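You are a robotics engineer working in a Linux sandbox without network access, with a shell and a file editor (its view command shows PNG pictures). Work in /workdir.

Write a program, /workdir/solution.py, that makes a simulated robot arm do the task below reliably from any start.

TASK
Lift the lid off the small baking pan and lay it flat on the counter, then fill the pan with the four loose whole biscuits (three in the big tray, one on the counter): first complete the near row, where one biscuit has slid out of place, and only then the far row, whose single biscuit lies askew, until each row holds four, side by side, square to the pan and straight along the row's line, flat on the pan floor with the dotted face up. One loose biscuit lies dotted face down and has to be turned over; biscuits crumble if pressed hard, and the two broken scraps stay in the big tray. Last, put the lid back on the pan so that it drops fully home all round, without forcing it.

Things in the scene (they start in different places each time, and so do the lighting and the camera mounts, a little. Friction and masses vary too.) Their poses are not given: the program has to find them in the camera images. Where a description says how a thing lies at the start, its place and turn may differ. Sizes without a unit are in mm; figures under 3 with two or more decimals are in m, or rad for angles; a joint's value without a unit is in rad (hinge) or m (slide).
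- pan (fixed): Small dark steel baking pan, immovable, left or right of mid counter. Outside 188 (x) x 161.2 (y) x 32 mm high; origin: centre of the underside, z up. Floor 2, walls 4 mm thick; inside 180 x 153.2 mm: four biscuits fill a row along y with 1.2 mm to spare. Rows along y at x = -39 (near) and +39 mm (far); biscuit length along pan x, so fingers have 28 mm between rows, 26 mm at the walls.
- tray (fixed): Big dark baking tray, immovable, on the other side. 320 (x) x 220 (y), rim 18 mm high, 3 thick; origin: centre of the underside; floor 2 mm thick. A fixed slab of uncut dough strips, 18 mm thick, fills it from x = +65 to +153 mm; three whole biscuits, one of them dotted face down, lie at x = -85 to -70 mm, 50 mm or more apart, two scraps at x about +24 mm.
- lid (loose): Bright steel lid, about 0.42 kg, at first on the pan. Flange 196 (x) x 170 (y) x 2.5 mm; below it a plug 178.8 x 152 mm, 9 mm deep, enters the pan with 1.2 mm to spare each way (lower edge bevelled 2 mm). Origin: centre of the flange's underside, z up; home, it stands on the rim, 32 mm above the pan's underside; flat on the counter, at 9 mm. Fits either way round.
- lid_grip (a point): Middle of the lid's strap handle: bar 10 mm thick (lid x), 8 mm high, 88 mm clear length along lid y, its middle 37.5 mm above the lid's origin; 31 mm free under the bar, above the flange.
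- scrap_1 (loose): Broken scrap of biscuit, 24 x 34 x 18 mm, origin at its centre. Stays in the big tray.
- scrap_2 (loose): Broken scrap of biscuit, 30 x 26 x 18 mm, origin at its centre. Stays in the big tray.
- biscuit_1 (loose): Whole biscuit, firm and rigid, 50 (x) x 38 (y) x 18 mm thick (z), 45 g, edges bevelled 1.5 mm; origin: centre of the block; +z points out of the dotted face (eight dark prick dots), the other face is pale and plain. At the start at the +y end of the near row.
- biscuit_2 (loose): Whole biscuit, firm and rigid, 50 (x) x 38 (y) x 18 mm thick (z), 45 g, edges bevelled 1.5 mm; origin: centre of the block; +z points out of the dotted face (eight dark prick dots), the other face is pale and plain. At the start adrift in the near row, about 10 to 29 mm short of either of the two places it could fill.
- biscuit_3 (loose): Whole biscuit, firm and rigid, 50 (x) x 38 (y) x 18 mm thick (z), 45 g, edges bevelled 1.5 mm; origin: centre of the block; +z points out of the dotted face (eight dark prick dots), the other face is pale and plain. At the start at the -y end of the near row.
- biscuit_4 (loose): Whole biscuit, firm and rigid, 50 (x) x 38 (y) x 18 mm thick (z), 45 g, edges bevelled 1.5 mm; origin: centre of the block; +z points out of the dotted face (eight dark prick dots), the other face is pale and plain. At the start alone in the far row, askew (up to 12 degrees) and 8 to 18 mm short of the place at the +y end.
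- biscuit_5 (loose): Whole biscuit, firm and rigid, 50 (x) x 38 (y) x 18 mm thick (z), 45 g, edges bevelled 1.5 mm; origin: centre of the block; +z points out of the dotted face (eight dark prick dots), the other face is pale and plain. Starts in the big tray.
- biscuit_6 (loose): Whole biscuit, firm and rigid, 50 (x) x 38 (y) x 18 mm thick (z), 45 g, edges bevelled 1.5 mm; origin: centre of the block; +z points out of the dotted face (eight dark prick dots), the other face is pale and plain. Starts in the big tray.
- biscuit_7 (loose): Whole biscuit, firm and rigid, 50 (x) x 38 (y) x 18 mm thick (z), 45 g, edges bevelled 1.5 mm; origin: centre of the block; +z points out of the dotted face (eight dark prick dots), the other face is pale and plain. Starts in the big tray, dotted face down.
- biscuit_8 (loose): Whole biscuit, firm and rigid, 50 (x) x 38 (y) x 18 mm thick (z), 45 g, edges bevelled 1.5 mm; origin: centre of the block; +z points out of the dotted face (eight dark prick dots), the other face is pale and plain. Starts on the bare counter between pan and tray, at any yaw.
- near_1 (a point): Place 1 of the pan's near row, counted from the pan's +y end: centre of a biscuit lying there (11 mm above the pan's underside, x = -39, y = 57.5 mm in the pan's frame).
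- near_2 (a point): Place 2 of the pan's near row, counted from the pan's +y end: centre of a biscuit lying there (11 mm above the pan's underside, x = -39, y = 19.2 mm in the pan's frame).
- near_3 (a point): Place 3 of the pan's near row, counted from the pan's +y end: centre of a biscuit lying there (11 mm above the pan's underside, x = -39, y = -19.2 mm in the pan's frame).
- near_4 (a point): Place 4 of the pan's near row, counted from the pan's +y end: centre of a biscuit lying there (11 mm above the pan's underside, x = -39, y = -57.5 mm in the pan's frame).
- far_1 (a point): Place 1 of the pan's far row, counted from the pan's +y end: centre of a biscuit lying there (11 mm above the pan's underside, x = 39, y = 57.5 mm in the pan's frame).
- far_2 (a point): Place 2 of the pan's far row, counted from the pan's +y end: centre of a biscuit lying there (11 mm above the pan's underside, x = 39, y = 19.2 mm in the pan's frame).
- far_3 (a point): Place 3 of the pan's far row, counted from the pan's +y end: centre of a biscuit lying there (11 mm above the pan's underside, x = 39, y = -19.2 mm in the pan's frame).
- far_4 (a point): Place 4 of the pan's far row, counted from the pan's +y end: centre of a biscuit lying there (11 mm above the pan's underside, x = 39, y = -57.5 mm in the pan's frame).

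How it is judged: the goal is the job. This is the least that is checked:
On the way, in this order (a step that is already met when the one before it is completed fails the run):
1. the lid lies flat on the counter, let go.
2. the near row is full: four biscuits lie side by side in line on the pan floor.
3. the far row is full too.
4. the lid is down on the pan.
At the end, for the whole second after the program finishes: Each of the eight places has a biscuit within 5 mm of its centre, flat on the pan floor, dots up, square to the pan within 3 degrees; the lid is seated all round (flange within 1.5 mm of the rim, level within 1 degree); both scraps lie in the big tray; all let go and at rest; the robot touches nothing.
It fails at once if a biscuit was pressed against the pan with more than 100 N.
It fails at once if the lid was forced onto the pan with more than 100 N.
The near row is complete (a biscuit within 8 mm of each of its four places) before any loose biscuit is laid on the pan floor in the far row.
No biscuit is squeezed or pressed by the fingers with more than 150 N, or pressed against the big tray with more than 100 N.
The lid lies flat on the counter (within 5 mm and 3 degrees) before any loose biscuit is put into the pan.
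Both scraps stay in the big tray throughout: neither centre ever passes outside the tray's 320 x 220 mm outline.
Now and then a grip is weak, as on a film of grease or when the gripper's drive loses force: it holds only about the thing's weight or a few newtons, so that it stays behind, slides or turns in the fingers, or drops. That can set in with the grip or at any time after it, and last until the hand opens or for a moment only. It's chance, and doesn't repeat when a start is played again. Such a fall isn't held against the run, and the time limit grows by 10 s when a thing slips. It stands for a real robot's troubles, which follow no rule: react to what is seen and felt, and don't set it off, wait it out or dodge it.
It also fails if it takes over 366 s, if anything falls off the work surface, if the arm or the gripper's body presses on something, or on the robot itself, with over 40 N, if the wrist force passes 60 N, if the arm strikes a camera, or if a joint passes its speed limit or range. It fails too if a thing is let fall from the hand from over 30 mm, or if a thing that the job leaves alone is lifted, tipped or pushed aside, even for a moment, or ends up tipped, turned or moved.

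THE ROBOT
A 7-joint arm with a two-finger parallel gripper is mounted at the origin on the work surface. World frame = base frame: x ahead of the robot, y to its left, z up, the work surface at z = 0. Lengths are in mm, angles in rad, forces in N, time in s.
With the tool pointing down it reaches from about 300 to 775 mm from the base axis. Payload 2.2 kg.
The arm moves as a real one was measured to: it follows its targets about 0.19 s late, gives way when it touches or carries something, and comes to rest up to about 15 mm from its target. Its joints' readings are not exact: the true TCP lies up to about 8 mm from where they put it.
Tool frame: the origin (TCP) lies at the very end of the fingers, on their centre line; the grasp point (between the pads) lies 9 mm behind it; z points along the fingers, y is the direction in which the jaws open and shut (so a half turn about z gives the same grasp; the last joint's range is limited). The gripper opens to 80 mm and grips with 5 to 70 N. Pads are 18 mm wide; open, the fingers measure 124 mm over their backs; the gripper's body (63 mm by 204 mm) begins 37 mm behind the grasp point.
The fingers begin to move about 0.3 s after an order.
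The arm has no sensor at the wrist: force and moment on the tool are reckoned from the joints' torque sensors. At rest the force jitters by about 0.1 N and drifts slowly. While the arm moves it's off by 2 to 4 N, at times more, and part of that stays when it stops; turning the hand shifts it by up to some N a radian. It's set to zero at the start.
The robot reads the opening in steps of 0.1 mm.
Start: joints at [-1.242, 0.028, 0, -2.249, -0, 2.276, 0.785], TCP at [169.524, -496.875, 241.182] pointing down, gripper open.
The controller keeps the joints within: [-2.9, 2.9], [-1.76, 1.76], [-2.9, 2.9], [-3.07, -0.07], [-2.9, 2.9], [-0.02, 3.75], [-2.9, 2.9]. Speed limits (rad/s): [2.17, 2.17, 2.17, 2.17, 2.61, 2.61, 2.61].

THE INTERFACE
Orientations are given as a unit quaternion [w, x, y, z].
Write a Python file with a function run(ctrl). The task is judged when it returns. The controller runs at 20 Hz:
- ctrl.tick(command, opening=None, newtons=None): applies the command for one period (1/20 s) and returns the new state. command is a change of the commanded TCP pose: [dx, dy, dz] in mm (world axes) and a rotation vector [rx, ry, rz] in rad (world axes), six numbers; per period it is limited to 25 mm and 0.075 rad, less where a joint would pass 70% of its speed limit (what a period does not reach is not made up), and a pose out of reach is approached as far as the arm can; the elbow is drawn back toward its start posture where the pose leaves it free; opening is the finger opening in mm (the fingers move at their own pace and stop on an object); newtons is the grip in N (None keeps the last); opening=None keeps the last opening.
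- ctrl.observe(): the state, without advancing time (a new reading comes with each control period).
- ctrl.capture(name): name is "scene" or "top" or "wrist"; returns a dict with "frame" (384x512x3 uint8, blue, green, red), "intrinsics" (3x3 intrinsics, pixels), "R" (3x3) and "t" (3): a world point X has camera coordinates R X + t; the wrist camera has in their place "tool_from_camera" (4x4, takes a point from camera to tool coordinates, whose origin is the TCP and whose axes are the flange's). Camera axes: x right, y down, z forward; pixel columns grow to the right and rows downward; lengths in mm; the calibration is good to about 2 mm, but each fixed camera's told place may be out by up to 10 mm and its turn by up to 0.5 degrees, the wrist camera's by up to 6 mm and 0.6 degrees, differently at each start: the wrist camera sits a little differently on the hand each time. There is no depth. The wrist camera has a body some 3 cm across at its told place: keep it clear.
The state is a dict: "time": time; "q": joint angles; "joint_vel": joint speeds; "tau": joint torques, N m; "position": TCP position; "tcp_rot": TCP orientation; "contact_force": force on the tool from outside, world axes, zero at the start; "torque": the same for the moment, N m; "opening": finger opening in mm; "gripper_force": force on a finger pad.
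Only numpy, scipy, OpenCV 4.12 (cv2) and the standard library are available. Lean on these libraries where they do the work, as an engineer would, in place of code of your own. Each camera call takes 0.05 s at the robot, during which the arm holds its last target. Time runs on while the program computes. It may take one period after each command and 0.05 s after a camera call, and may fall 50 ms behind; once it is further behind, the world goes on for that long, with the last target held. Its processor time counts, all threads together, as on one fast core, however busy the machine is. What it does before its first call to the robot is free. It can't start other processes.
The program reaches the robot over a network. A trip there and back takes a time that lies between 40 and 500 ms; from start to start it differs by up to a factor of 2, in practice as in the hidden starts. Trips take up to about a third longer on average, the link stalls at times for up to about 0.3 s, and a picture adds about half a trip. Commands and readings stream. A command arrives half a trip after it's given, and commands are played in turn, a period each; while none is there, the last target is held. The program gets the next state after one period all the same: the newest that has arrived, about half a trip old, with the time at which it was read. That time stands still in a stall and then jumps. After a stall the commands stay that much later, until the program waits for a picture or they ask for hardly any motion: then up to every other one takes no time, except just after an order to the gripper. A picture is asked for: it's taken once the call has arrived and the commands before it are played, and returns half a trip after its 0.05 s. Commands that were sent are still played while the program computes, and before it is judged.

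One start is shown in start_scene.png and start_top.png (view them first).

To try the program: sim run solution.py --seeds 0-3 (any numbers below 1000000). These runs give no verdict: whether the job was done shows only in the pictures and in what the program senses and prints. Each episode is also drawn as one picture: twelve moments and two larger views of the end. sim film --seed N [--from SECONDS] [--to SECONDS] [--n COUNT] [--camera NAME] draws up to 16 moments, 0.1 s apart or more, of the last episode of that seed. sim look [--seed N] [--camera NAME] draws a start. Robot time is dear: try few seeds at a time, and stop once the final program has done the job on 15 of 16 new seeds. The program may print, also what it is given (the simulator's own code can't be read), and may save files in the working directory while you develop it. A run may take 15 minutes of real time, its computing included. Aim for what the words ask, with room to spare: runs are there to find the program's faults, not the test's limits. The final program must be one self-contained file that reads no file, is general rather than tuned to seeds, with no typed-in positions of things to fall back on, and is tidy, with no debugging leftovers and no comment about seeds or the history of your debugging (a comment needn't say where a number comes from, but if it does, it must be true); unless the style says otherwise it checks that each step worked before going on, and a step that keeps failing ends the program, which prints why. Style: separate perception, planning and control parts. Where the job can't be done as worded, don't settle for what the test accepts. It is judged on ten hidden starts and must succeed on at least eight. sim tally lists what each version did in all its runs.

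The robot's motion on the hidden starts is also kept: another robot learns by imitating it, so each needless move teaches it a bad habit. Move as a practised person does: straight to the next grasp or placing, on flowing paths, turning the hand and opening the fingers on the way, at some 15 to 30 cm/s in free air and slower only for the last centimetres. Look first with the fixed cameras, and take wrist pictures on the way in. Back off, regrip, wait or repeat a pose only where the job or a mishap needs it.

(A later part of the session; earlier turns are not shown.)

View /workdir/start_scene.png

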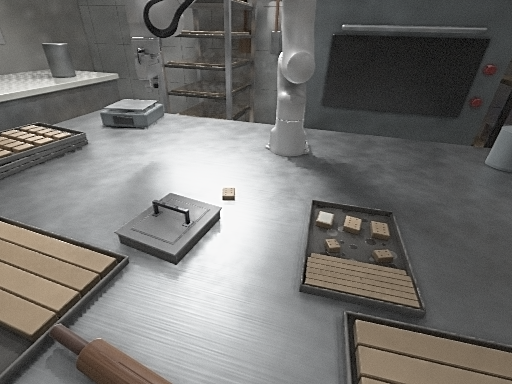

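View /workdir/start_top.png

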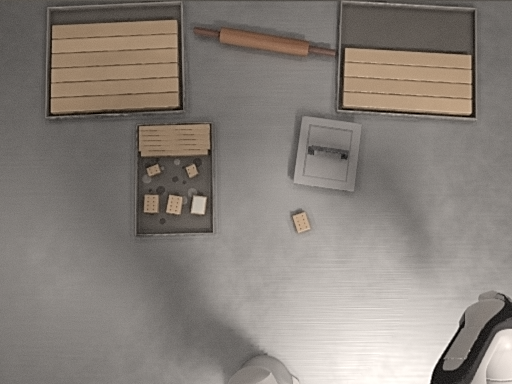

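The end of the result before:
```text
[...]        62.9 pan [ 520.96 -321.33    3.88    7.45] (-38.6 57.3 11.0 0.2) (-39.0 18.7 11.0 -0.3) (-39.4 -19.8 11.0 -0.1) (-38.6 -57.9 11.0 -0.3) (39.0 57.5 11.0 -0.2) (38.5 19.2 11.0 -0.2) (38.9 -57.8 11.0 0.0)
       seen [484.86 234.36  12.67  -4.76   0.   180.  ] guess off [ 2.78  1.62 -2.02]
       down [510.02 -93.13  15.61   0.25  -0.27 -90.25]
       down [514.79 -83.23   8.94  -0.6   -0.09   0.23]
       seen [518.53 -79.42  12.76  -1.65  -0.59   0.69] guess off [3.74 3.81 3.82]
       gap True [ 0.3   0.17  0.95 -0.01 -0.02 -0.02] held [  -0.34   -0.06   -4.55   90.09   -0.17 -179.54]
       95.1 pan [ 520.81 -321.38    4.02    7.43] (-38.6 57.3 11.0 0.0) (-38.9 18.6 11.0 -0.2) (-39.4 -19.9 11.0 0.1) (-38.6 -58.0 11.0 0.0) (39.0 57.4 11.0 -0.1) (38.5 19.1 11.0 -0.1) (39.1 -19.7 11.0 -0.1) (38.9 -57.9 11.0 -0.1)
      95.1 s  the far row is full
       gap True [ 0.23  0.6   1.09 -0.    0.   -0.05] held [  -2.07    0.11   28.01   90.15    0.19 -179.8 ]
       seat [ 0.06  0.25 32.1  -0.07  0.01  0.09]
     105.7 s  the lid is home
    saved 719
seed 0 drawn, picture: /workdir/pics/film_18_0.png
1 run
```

View /workdir/pics/film_18_0.png

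```bash
cd /workdir; sim run dev/_full.py --seeds 1-4
```

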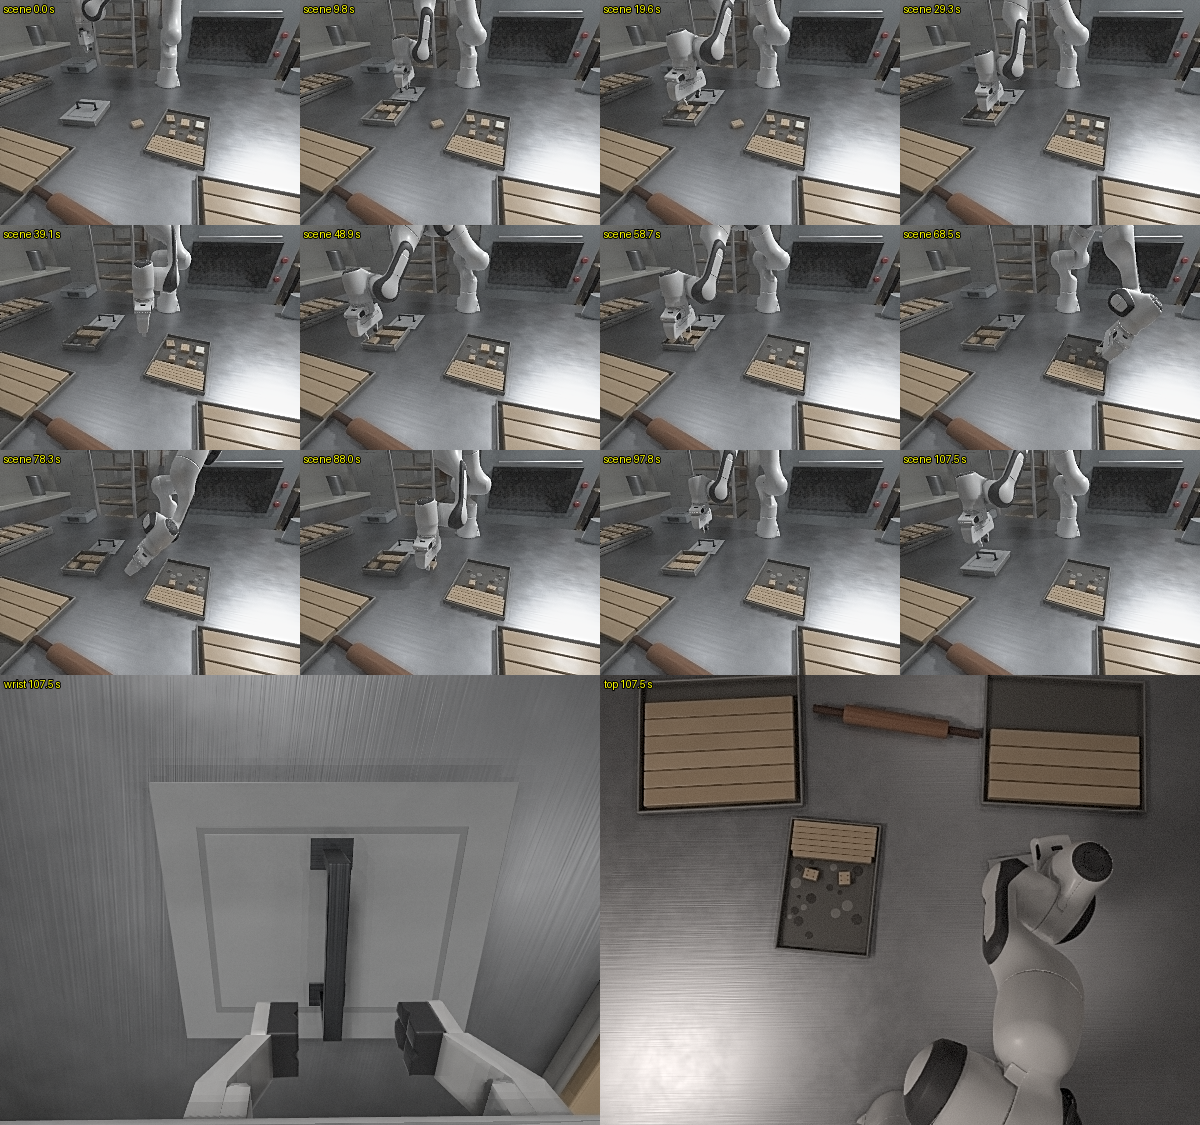

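```text
seed 1: ran (108.61 s, 0.65 s of it while the program computed)
  peaks (forces smoothed over 0.04 s; joint_speed as a share of its limit): {'wrist_N': 9.09, 'joint_speed': 0.68}
  printed:
      10.0 s  the lid lies on the counter
       12.6 pan [495.56 146.2    3.56  -3.24] (-39.4 57.4 11.0 -0.0) (-39.2 5.3 11.0 -0.1) (-39.3 -57.6 11.0 -0.3) (37.2 46.7 11.0 -0.2)
       17.8 pan [494.94 145.96   3.67  -3.21] (-39.3 57.5 11.0 0.0) (-38.5 19.5 11.0 0.0) (-39.1 -57.7 11.0 0.7) (37.3 46.7 11.0 -0.3)
       seen [561.5  -86.32  13.07 100.41  -0.08  -0.84] guess off [ 0.82 -1.76  0.73]
       gap True [-0.11 -0.35  1.17 -0.    0.01 -0.  ] held [  -0.74    0.07   -5.14   89.94   -0.   -179.29]
       30.0 pan [495.47 146.17   3.54  -3.22] (-39.4 57.5 11.0 0.1) (-38.5 19.4 11.0 -0.1) (-38.7 -19.3 11.0 -0.2) (-39.2 -57.7 11.0 0.2) (37.2 46.6 11.0 -0.3)
      30.0 s  the near row is full
       35.6 pan [495.56 146.17   3.55  -3.22] (-39.4 57.5 11.0 -0.1) (-38.5 19.5 11.0 -0.2) (-38.7 -19.3 11.0 -0.2) (-39.3 -57.6 11.0 0.2) (39.2 57.5 11.0 0.1)
       seen [ 414.71 -300.33   14.98 -173.24   -0.75    0.47] guess off [-1.5  -7.03  0.64]
       47.5 pan [495.38 146.06   3.54  -3.24] (-39.4 57.5 11.0 -0.1) (-38.5 19.4 11.0 0.0) (-38.7 -19.4 11.0 -0.2) (-39.2 -57.7 11.0 0.2) (39.2 57.5 11.0 -0.0) (38.7 -57.8 11.0 0.1)
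       seen [ 409.99 -377.16   15.4     5.7     0.75   -0.28] guess off [-4.38 -5.74  1.06]
       60.0 pan [495.57 146.23   3.51  -3.26] (-39.4 57.5 11.0 0.1) (-38.5 19.4 11.0 -0.0) (-38.7 -19.4 11.0 -0.2) (-39.2 -57.6 11.0 -0.1) (39.1 57.5 11.0 0.1) (39.5 19.3 11.0 -0.2) (38.7 -57.7 11.0 0.2)
       seen [ 414.74 -435.84   13.16    9.23    0.    180.  ] guess off [-0.67 -6.71 -1.17]
       down [ 450.28 -153.35   12.7     0.23   -0.05  -90.14]
       down [ 452.15 -142.74    9.06    0.32   -0.14    0.03]
       seen [ 456.43 -138.78   12.45  179.61   -0.37    0.32] guess off [4.28 3.95 3.39]
       gap True [-0.06 -0.06  0.24 -0.03  0.03 -0.  ] held [ -0.14   0.07  -5.17  89.93  -0.06 179.52]
       90.8 pan [495.46 146.14   3.55  -3.26] (-39.4 57.5 11.0 0.0) (-38.5 19.4 11.0 0.1) (-38.7 -19.4 11.0 -0.0) (-39.2 -57.7 11.0 -0.1) (39.2 57.5 11.0 0.0) (39.5 19.3 11.0 -0.1) (39.3 -19.5 11.0 -0.1) (38.7 -57.8 11.0 0.0)
      90.8 s  the far row is full
      96.2 s  lid: dropped, looking for it again
       seat [ -4.65 210.39   9.77  -0.01  -0.26   0.31]
       gap True [-0.26  0.23  1.21 -0.01 -0.   -0.01] held [  0.49  -0.08  27.7   89.89  -0.13 179.78]
       seat [ 0.13 -0.09 32.11 -0.11  0.08  0.02]
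     106.8 s  the lid is home
    saved 23900
seed 2: ran (105.48 s, 0.66 s of it while the program computed)
  peaks (forces smoothed over 0.04 s; joint_speed as a share of its limit): {'wrist_N': 12.33, 'joint_speed': 0.62}
  printed:
       9.8 s  the lid lies on the counter
       12.4 pan [ 478.9  -250.86    3.78  -15.88] (-38.9 57.2 11.0 0.1) (-39.2 2.9 11.0 0.7) (-38.5 -57.8 11.0 0.1) (36.8 42.9 11.0 9.1)
       17.7 pan [ 478.99 -250.75    4.1   -15.85] (-38.9 57.5 11.0 0.5) (-38.8 19.2 11.0 -0.2) (-38.5 -57.7 11.0 0.1) (36.8 42.9 11.0 8.9)
       seen [444.57  -9.2   12.42 178.49   0.16  -0.59] guess off [ 4.02  7.22 -0.14]
       gap True [-0.08  0.21  0.62 -0.04  0.    0.02] held [   0.07    0.02   -5.12   90.29   -0.02 -179.51]
       29.4 pan [ 478.85 -250.82    3.78  -15.88] (-38.9 57.5 11.0 0.1) (-38.9 19.2 11.0 0.1) (-39.0 -19.3 11.0 -0.1) (-38.6 -57.8 11.0 0.2) (36.8 42.9 11.0 9.0)
      29.4 s  the near row is full
       35.5 pan [ 478.88 -250.79    3.64  -15.94] (-38.9 57.5 11.0 0.3) (-38.9 19.3 11.0 0.0) (-38.9 -19.3 11.0 -0.2) (-38.5 -57.8 11.0 -0.0) (38.8 57.6 11.0 -0.1)
       seen [380.58 352.93  14.87  -6.42  -0.02   1.19] guess off [2.71 4.08 0.31]
       49.1 pan [ 478.71 -250.89    3.75  -15.89] (-38.8 57.4 11.0 -0.3) (-38.8 19.2 11.0 -0.1) (-38.9 -19.4 11.0 -0.1) (-38.5 -57.9 11.0 0.1) (38.8 57.4 11.0 -0.0) (38.5 -57.9 11.0 -0.2)
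       seen [388.   421.17  15.11 162.8    0.29  -1.22] guess off [5.25 2.49 0.55]
       63.0 pan [ 478.84 -250.65    3.65  -15.91] (-38.9 57.5 11.0 0.4) (-38.8 19.2 11.0 -0.1) (-39.0 -19.4 11.0 0.0) (-38.5 -57.8 11.0 -0.0) (38.8 57.5 11.0 -0.2) (38.7 19.3 11.0 -0.1) (38.5 -57.9 11.0 -0.3)
       seen [380.76 291.44  11.98   0.63   0.   180.  ] guess off [ 7.08  2.44 -2.58]
       down [451.44 -14.43  16.57 -14.83  -0.18 -90.02]
       down [459.03  -6.47   8.57 -16.61  -0.08   1.1 ]
       seen [462.11  -3.47  12.63 -18.27  -0.12   0.74] guess off [3.09 2.99 4.06]
       gap True [-0.17  0.51  0.73 -0.07  0.07  0.  ] held [   0.26   -0.01   -5.02   90.18   -0.07 -179.31]
       93.0 pan [ 478.8  -250.8     3.71  -15.87] (-38.8 57.4 11.0 0.1) (-38.8 19.2 11.0 -0.2) (-39.0 -19.4 11.0 -0.1) (-38.5 -57.8 11.0 -0.1) (38.8 57.5 11.0 -0.0) (38.7 19.3 11.0 -0.1) (39.0 -19.7 11.0 -0.2) (38.4 -58.0 11.0 -0.3)
      93.0 s  the far row is full
       gap True [ 0.05  0.07  0.87  0.01  0.01 -0.02] held [  -0.35    0.14   27.58   90.18   -0.08 -179.88]
       seat [-0.16 -0.32 32.05  0.02 -0.09  0.05]
     103.7 s  the lid is home
    saved 12046
seed 3: ran (101.85 s, 0.57 s of it while the program computed)
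  peaks (forces smoothed over 0.04 s; joint_speed as a share of its limit): {'wrist_N': 10.09, 'joint_speed': 0.62}
  printed:
      10.6 s  the lid lies on the counter
       13.3 pan [533.64 259.47   3.95 -11.68] (-39.6 57.3 11.0 0.0) (-39.4 1.5 11.0 2.1) (-39.4 -57.6 11.0 0.3) (37.1 39.9 11.0 -4.7)
       18.7 pan [532.94 259.19   3.87 -11.65] (-39.6 57.5 11.0 0.2) (-38.9 19.3 11.0 0.2) (-39.5 -57.7 11.0 -0.5) (37.1 39.9 11.0 -4.6)
       seen [491.77  37.56  12.74 154.01  -0.2   -0.  ] guess off [0.56 0.68 0.18]
       gap True [-0.04 -0.23  0.69  0.01  0.02  0.  ] held [ -0.03   0.01  -5.1   89.86  -0.08 179.9 ]
       30.1 pan [533.49 259.56   3.89 -11.68] (-39.6 57.4 11.0 0.1) (-39.0 19.3 11.0 0.1) (-38.6 -19.4 11.0 0.1) (-39.4 -57.7 11.0 0.0) (37.1 39.8 11.0 -4.6)
      30.1 s  the near row is full
       36.0 pan [533.59 259.45   3.9  -11.66] (-39.6 57.5 11.0 0.1) (-39.0 19.4 11.0 0.0) (-38.6 -19.2 11.0 0.1) (-39.4 -57.6 11.0 0.2) (38.2 57.4 11.0 0.1)
       seen [475.48 -74.72  14.66  -0.07   0.24  -0.39] guess off [-1.5  -3.54  0.1 ]
       47.1 pan [533.39 259.53   3.85 -11.67] (-39.6 57.4 11.0 0.2) (-38.9 19.3 11.0 0.1) (-38.6 -19.3 11.0 0.1) (-39.4 -57.7 11.0 -0.0) (38.2 57.4 11.0 -0.1) (38.4 -57.8 11.0 -0.1)
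       seen [ 473.12 -210.87   15.02  175.97   -0.59    0.8 ] guess off [-3.57 -4.6   0.46]
       59.4 pan [533.65 259.51   3.89 -11.71] (-39.7 57.4 11.0 0.1) (-39.0 19.4 11.0 0.2) (-38.6 -19.3 11.0 0.0) (-39.4 -57.6 11.0 -0.2) (38.2 57.5 11.0 -0.0) (39.1 19.4 11.0 0.1) (38.4 -57.8 11.0 0.0)
       seen [ 484.32 -152.21   12.71  -10.97    0.    180.  ] guess off [-0.35 -3.76 -1.85]
       down [428.76  85.69  14.37  15.22  -0.15 -90.29]
       down [ 427.3    94.62   13.99 -166.21    0.04   -0.1 ]
       seen [431.53  94.66  12.39  14.07   0.17  -0.32] guess off [ 4.23  0.04 -1.6 ]
       gap True [-0.3   0.13  0.5   0.03  0.03  0.  ] held [  0.26  -0.01  -5.7   90.08  -0.12 179.64]
       89.0 pan [533.53 259.52   3.94 -11.69] (-39.6 57.4 11.0 0.1) (-38.9 19.3 11.0 0.0) (-38.6 -19.4 11.0 -0.1) (-39.4 -57.7 11.0 0.1) (38.2 57.5 11.0 -0.0) (39.1 19.3 11.0 0.1) (39.0 -19.4 11.0 0.0) (38.4 -57.9 11.0 -0.0)
      89.0 s  the far row is full
       gap True [-0.09 -0.17  0.89  0.04 -0.01  0.  ] held [  0.76   0.1   27.95  89.81  -0.26 179.89]
       seat [ 0.46 -0.34 32.25 -0.02  0.06 -0.06]
     100.0 s  the lid is home
    saved 6181
seed 4: ran (101.23 s, 0.55 s of it while the program computed)
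  peaks (forces smoothed over 0.04 s; joint_speed as a share of its limit): {'wrist_N': 8.61, 'joint_speed': 0.48}
  printed:
       9.8 s  the lid lies on the counter
       12.2 pan [ 564.33 -170.99    3.94  -11.47] (-38.8 57.4 11.0 0.1) (-39.0 5.4 11.0 -0.5) (-38.3 -57.5 11.0 -0.1) (38.6 46.3 11.0 3.8)
       17.4 pan [ 563.97 -170.67    3.72  -11.44] (-38.8 57.6 11.0 -0.0) (-38.8 19.4 11.0 -0.0) (-38.4 -57.5 11.0 -0.1) (38.7 46.2 11.0 3.8)
       seen [441.25 -28.15  12.13 145.96   0.24  -0.59] guess off [-0.05  2.77 -0.47]
       gap True [-0.28  0.01  0.55 -0.01  0.03  0.01] held [  -0.75   -0.04   -5.09   89.89   -0.08 -179.63]
       28.1 pan [ 564.36 -170.91    3.95  -11.46] (-38.8 57.5 11.0 -0.1) (-38.8 19.5 11.0 0.0) (-38.9 -19.1 11.0 -0.2) (-38.4 -57.4 11.0 0.1) (38.7 46.2 11.0 3.8)
      28.1 s  the near row is full
       33.6 pan [ 564.44 -170.96    3.92  -11.46] (-38.8 57.6 11.0 0.0) (-38.9 19.6 11.0 0.1) (-38.9 -18.9 11.0 -0.3) (-38.4 -57.2 11.0 0.2) (38.6 57.6 11.0 -0.1)
       seen [502.99 184.45  14.6  175.06   0.45  -0.42] guess off [-0.02  6.67 -0.  ]
       45.5 pan [ 563.96 -171.02    3.82  -11.46] (-38.7 57.6 11.0 0.0) (-38.8 19.4 11.0 0.1) (-38.8 -19.1 11.0 -0.2) (-38.3 -57.5 11.0 0.1) (38.6 57.5 11.0 -0.1) (38.7 -57.6 11.0 -0.2)
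       seen [513.07 242.72  14.64  -4.1   -0.34   0.55] guess off [1.07 7.93 0.04]
       57.3 pan [ 564.48 -170.98    3.93  -11.42] (-38.8 57.6 11.0 0.1) (-38.9 19.6 11.0 -0.0) (-38.9 -19.0 11.0 -0.3) (-38.4 -57.1 11.0 0.2) (38.6 57.6 11.0 -0.1) (39.1 19.4 11.0 -0.3) (38.6 -57.6 11.0 -0.2)
       seen [507.95 307.99  12.85 -14.59   0.   180.  ] guess off [ 3.71  4.98 -1.76]
       down [407.25 424.59  14.3   30.27  -0.13 -89.83]
       down [407.4  433.24   8.87  28.39  -0.17   0.38]
       seen [407.83 436.88  13.04  27.15  -0.36   1.27] guess off [0.43 3.64 4.17]
       gap True [-0.31  0.46  0.74  0.03  0.01  0.01] held [   1.61   -0.1    -4.98   90.     -0.06 -178.72]
       89.0 pan [ 564.24 -171.      3.94  -11.45] (-38.7 57.5 11.0 0.0) (-38.8 19.4 11.0 0.0) (-38.9 -19.2 11.0 -0.4) (-38.4 -57.5 11.0 0.0) (38.6 57.5 11.0 -0.1) (39.1 19.4 11.0 -0.2) (38.8 -19.6 11.0 0.0) (38.7 -57.7 11.0 -0.0)
      89.0 s  the far row is full
       gap True [ 0.02  0.38  0.33  0.01  0.03 -0.  ] held [  -0.17   -0.11   27.62   90.01    0.01 -179.81]
       seat [ 0.59  0.15 32.01 -0.04 -0.01  0.02]
      99.5 s  the lid is home
    saved 10751
seed 1 drawn, picture: /workdir/pics/film_22_1.png
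seed 2 drawn, picture: /workdir/pics/film_22_2.png
seed 3 drawn, picture: /workdir/pics/film_22_3.png
seed 4 drawn, picture: /workdir/pics/film_22_4.png
4 run
```

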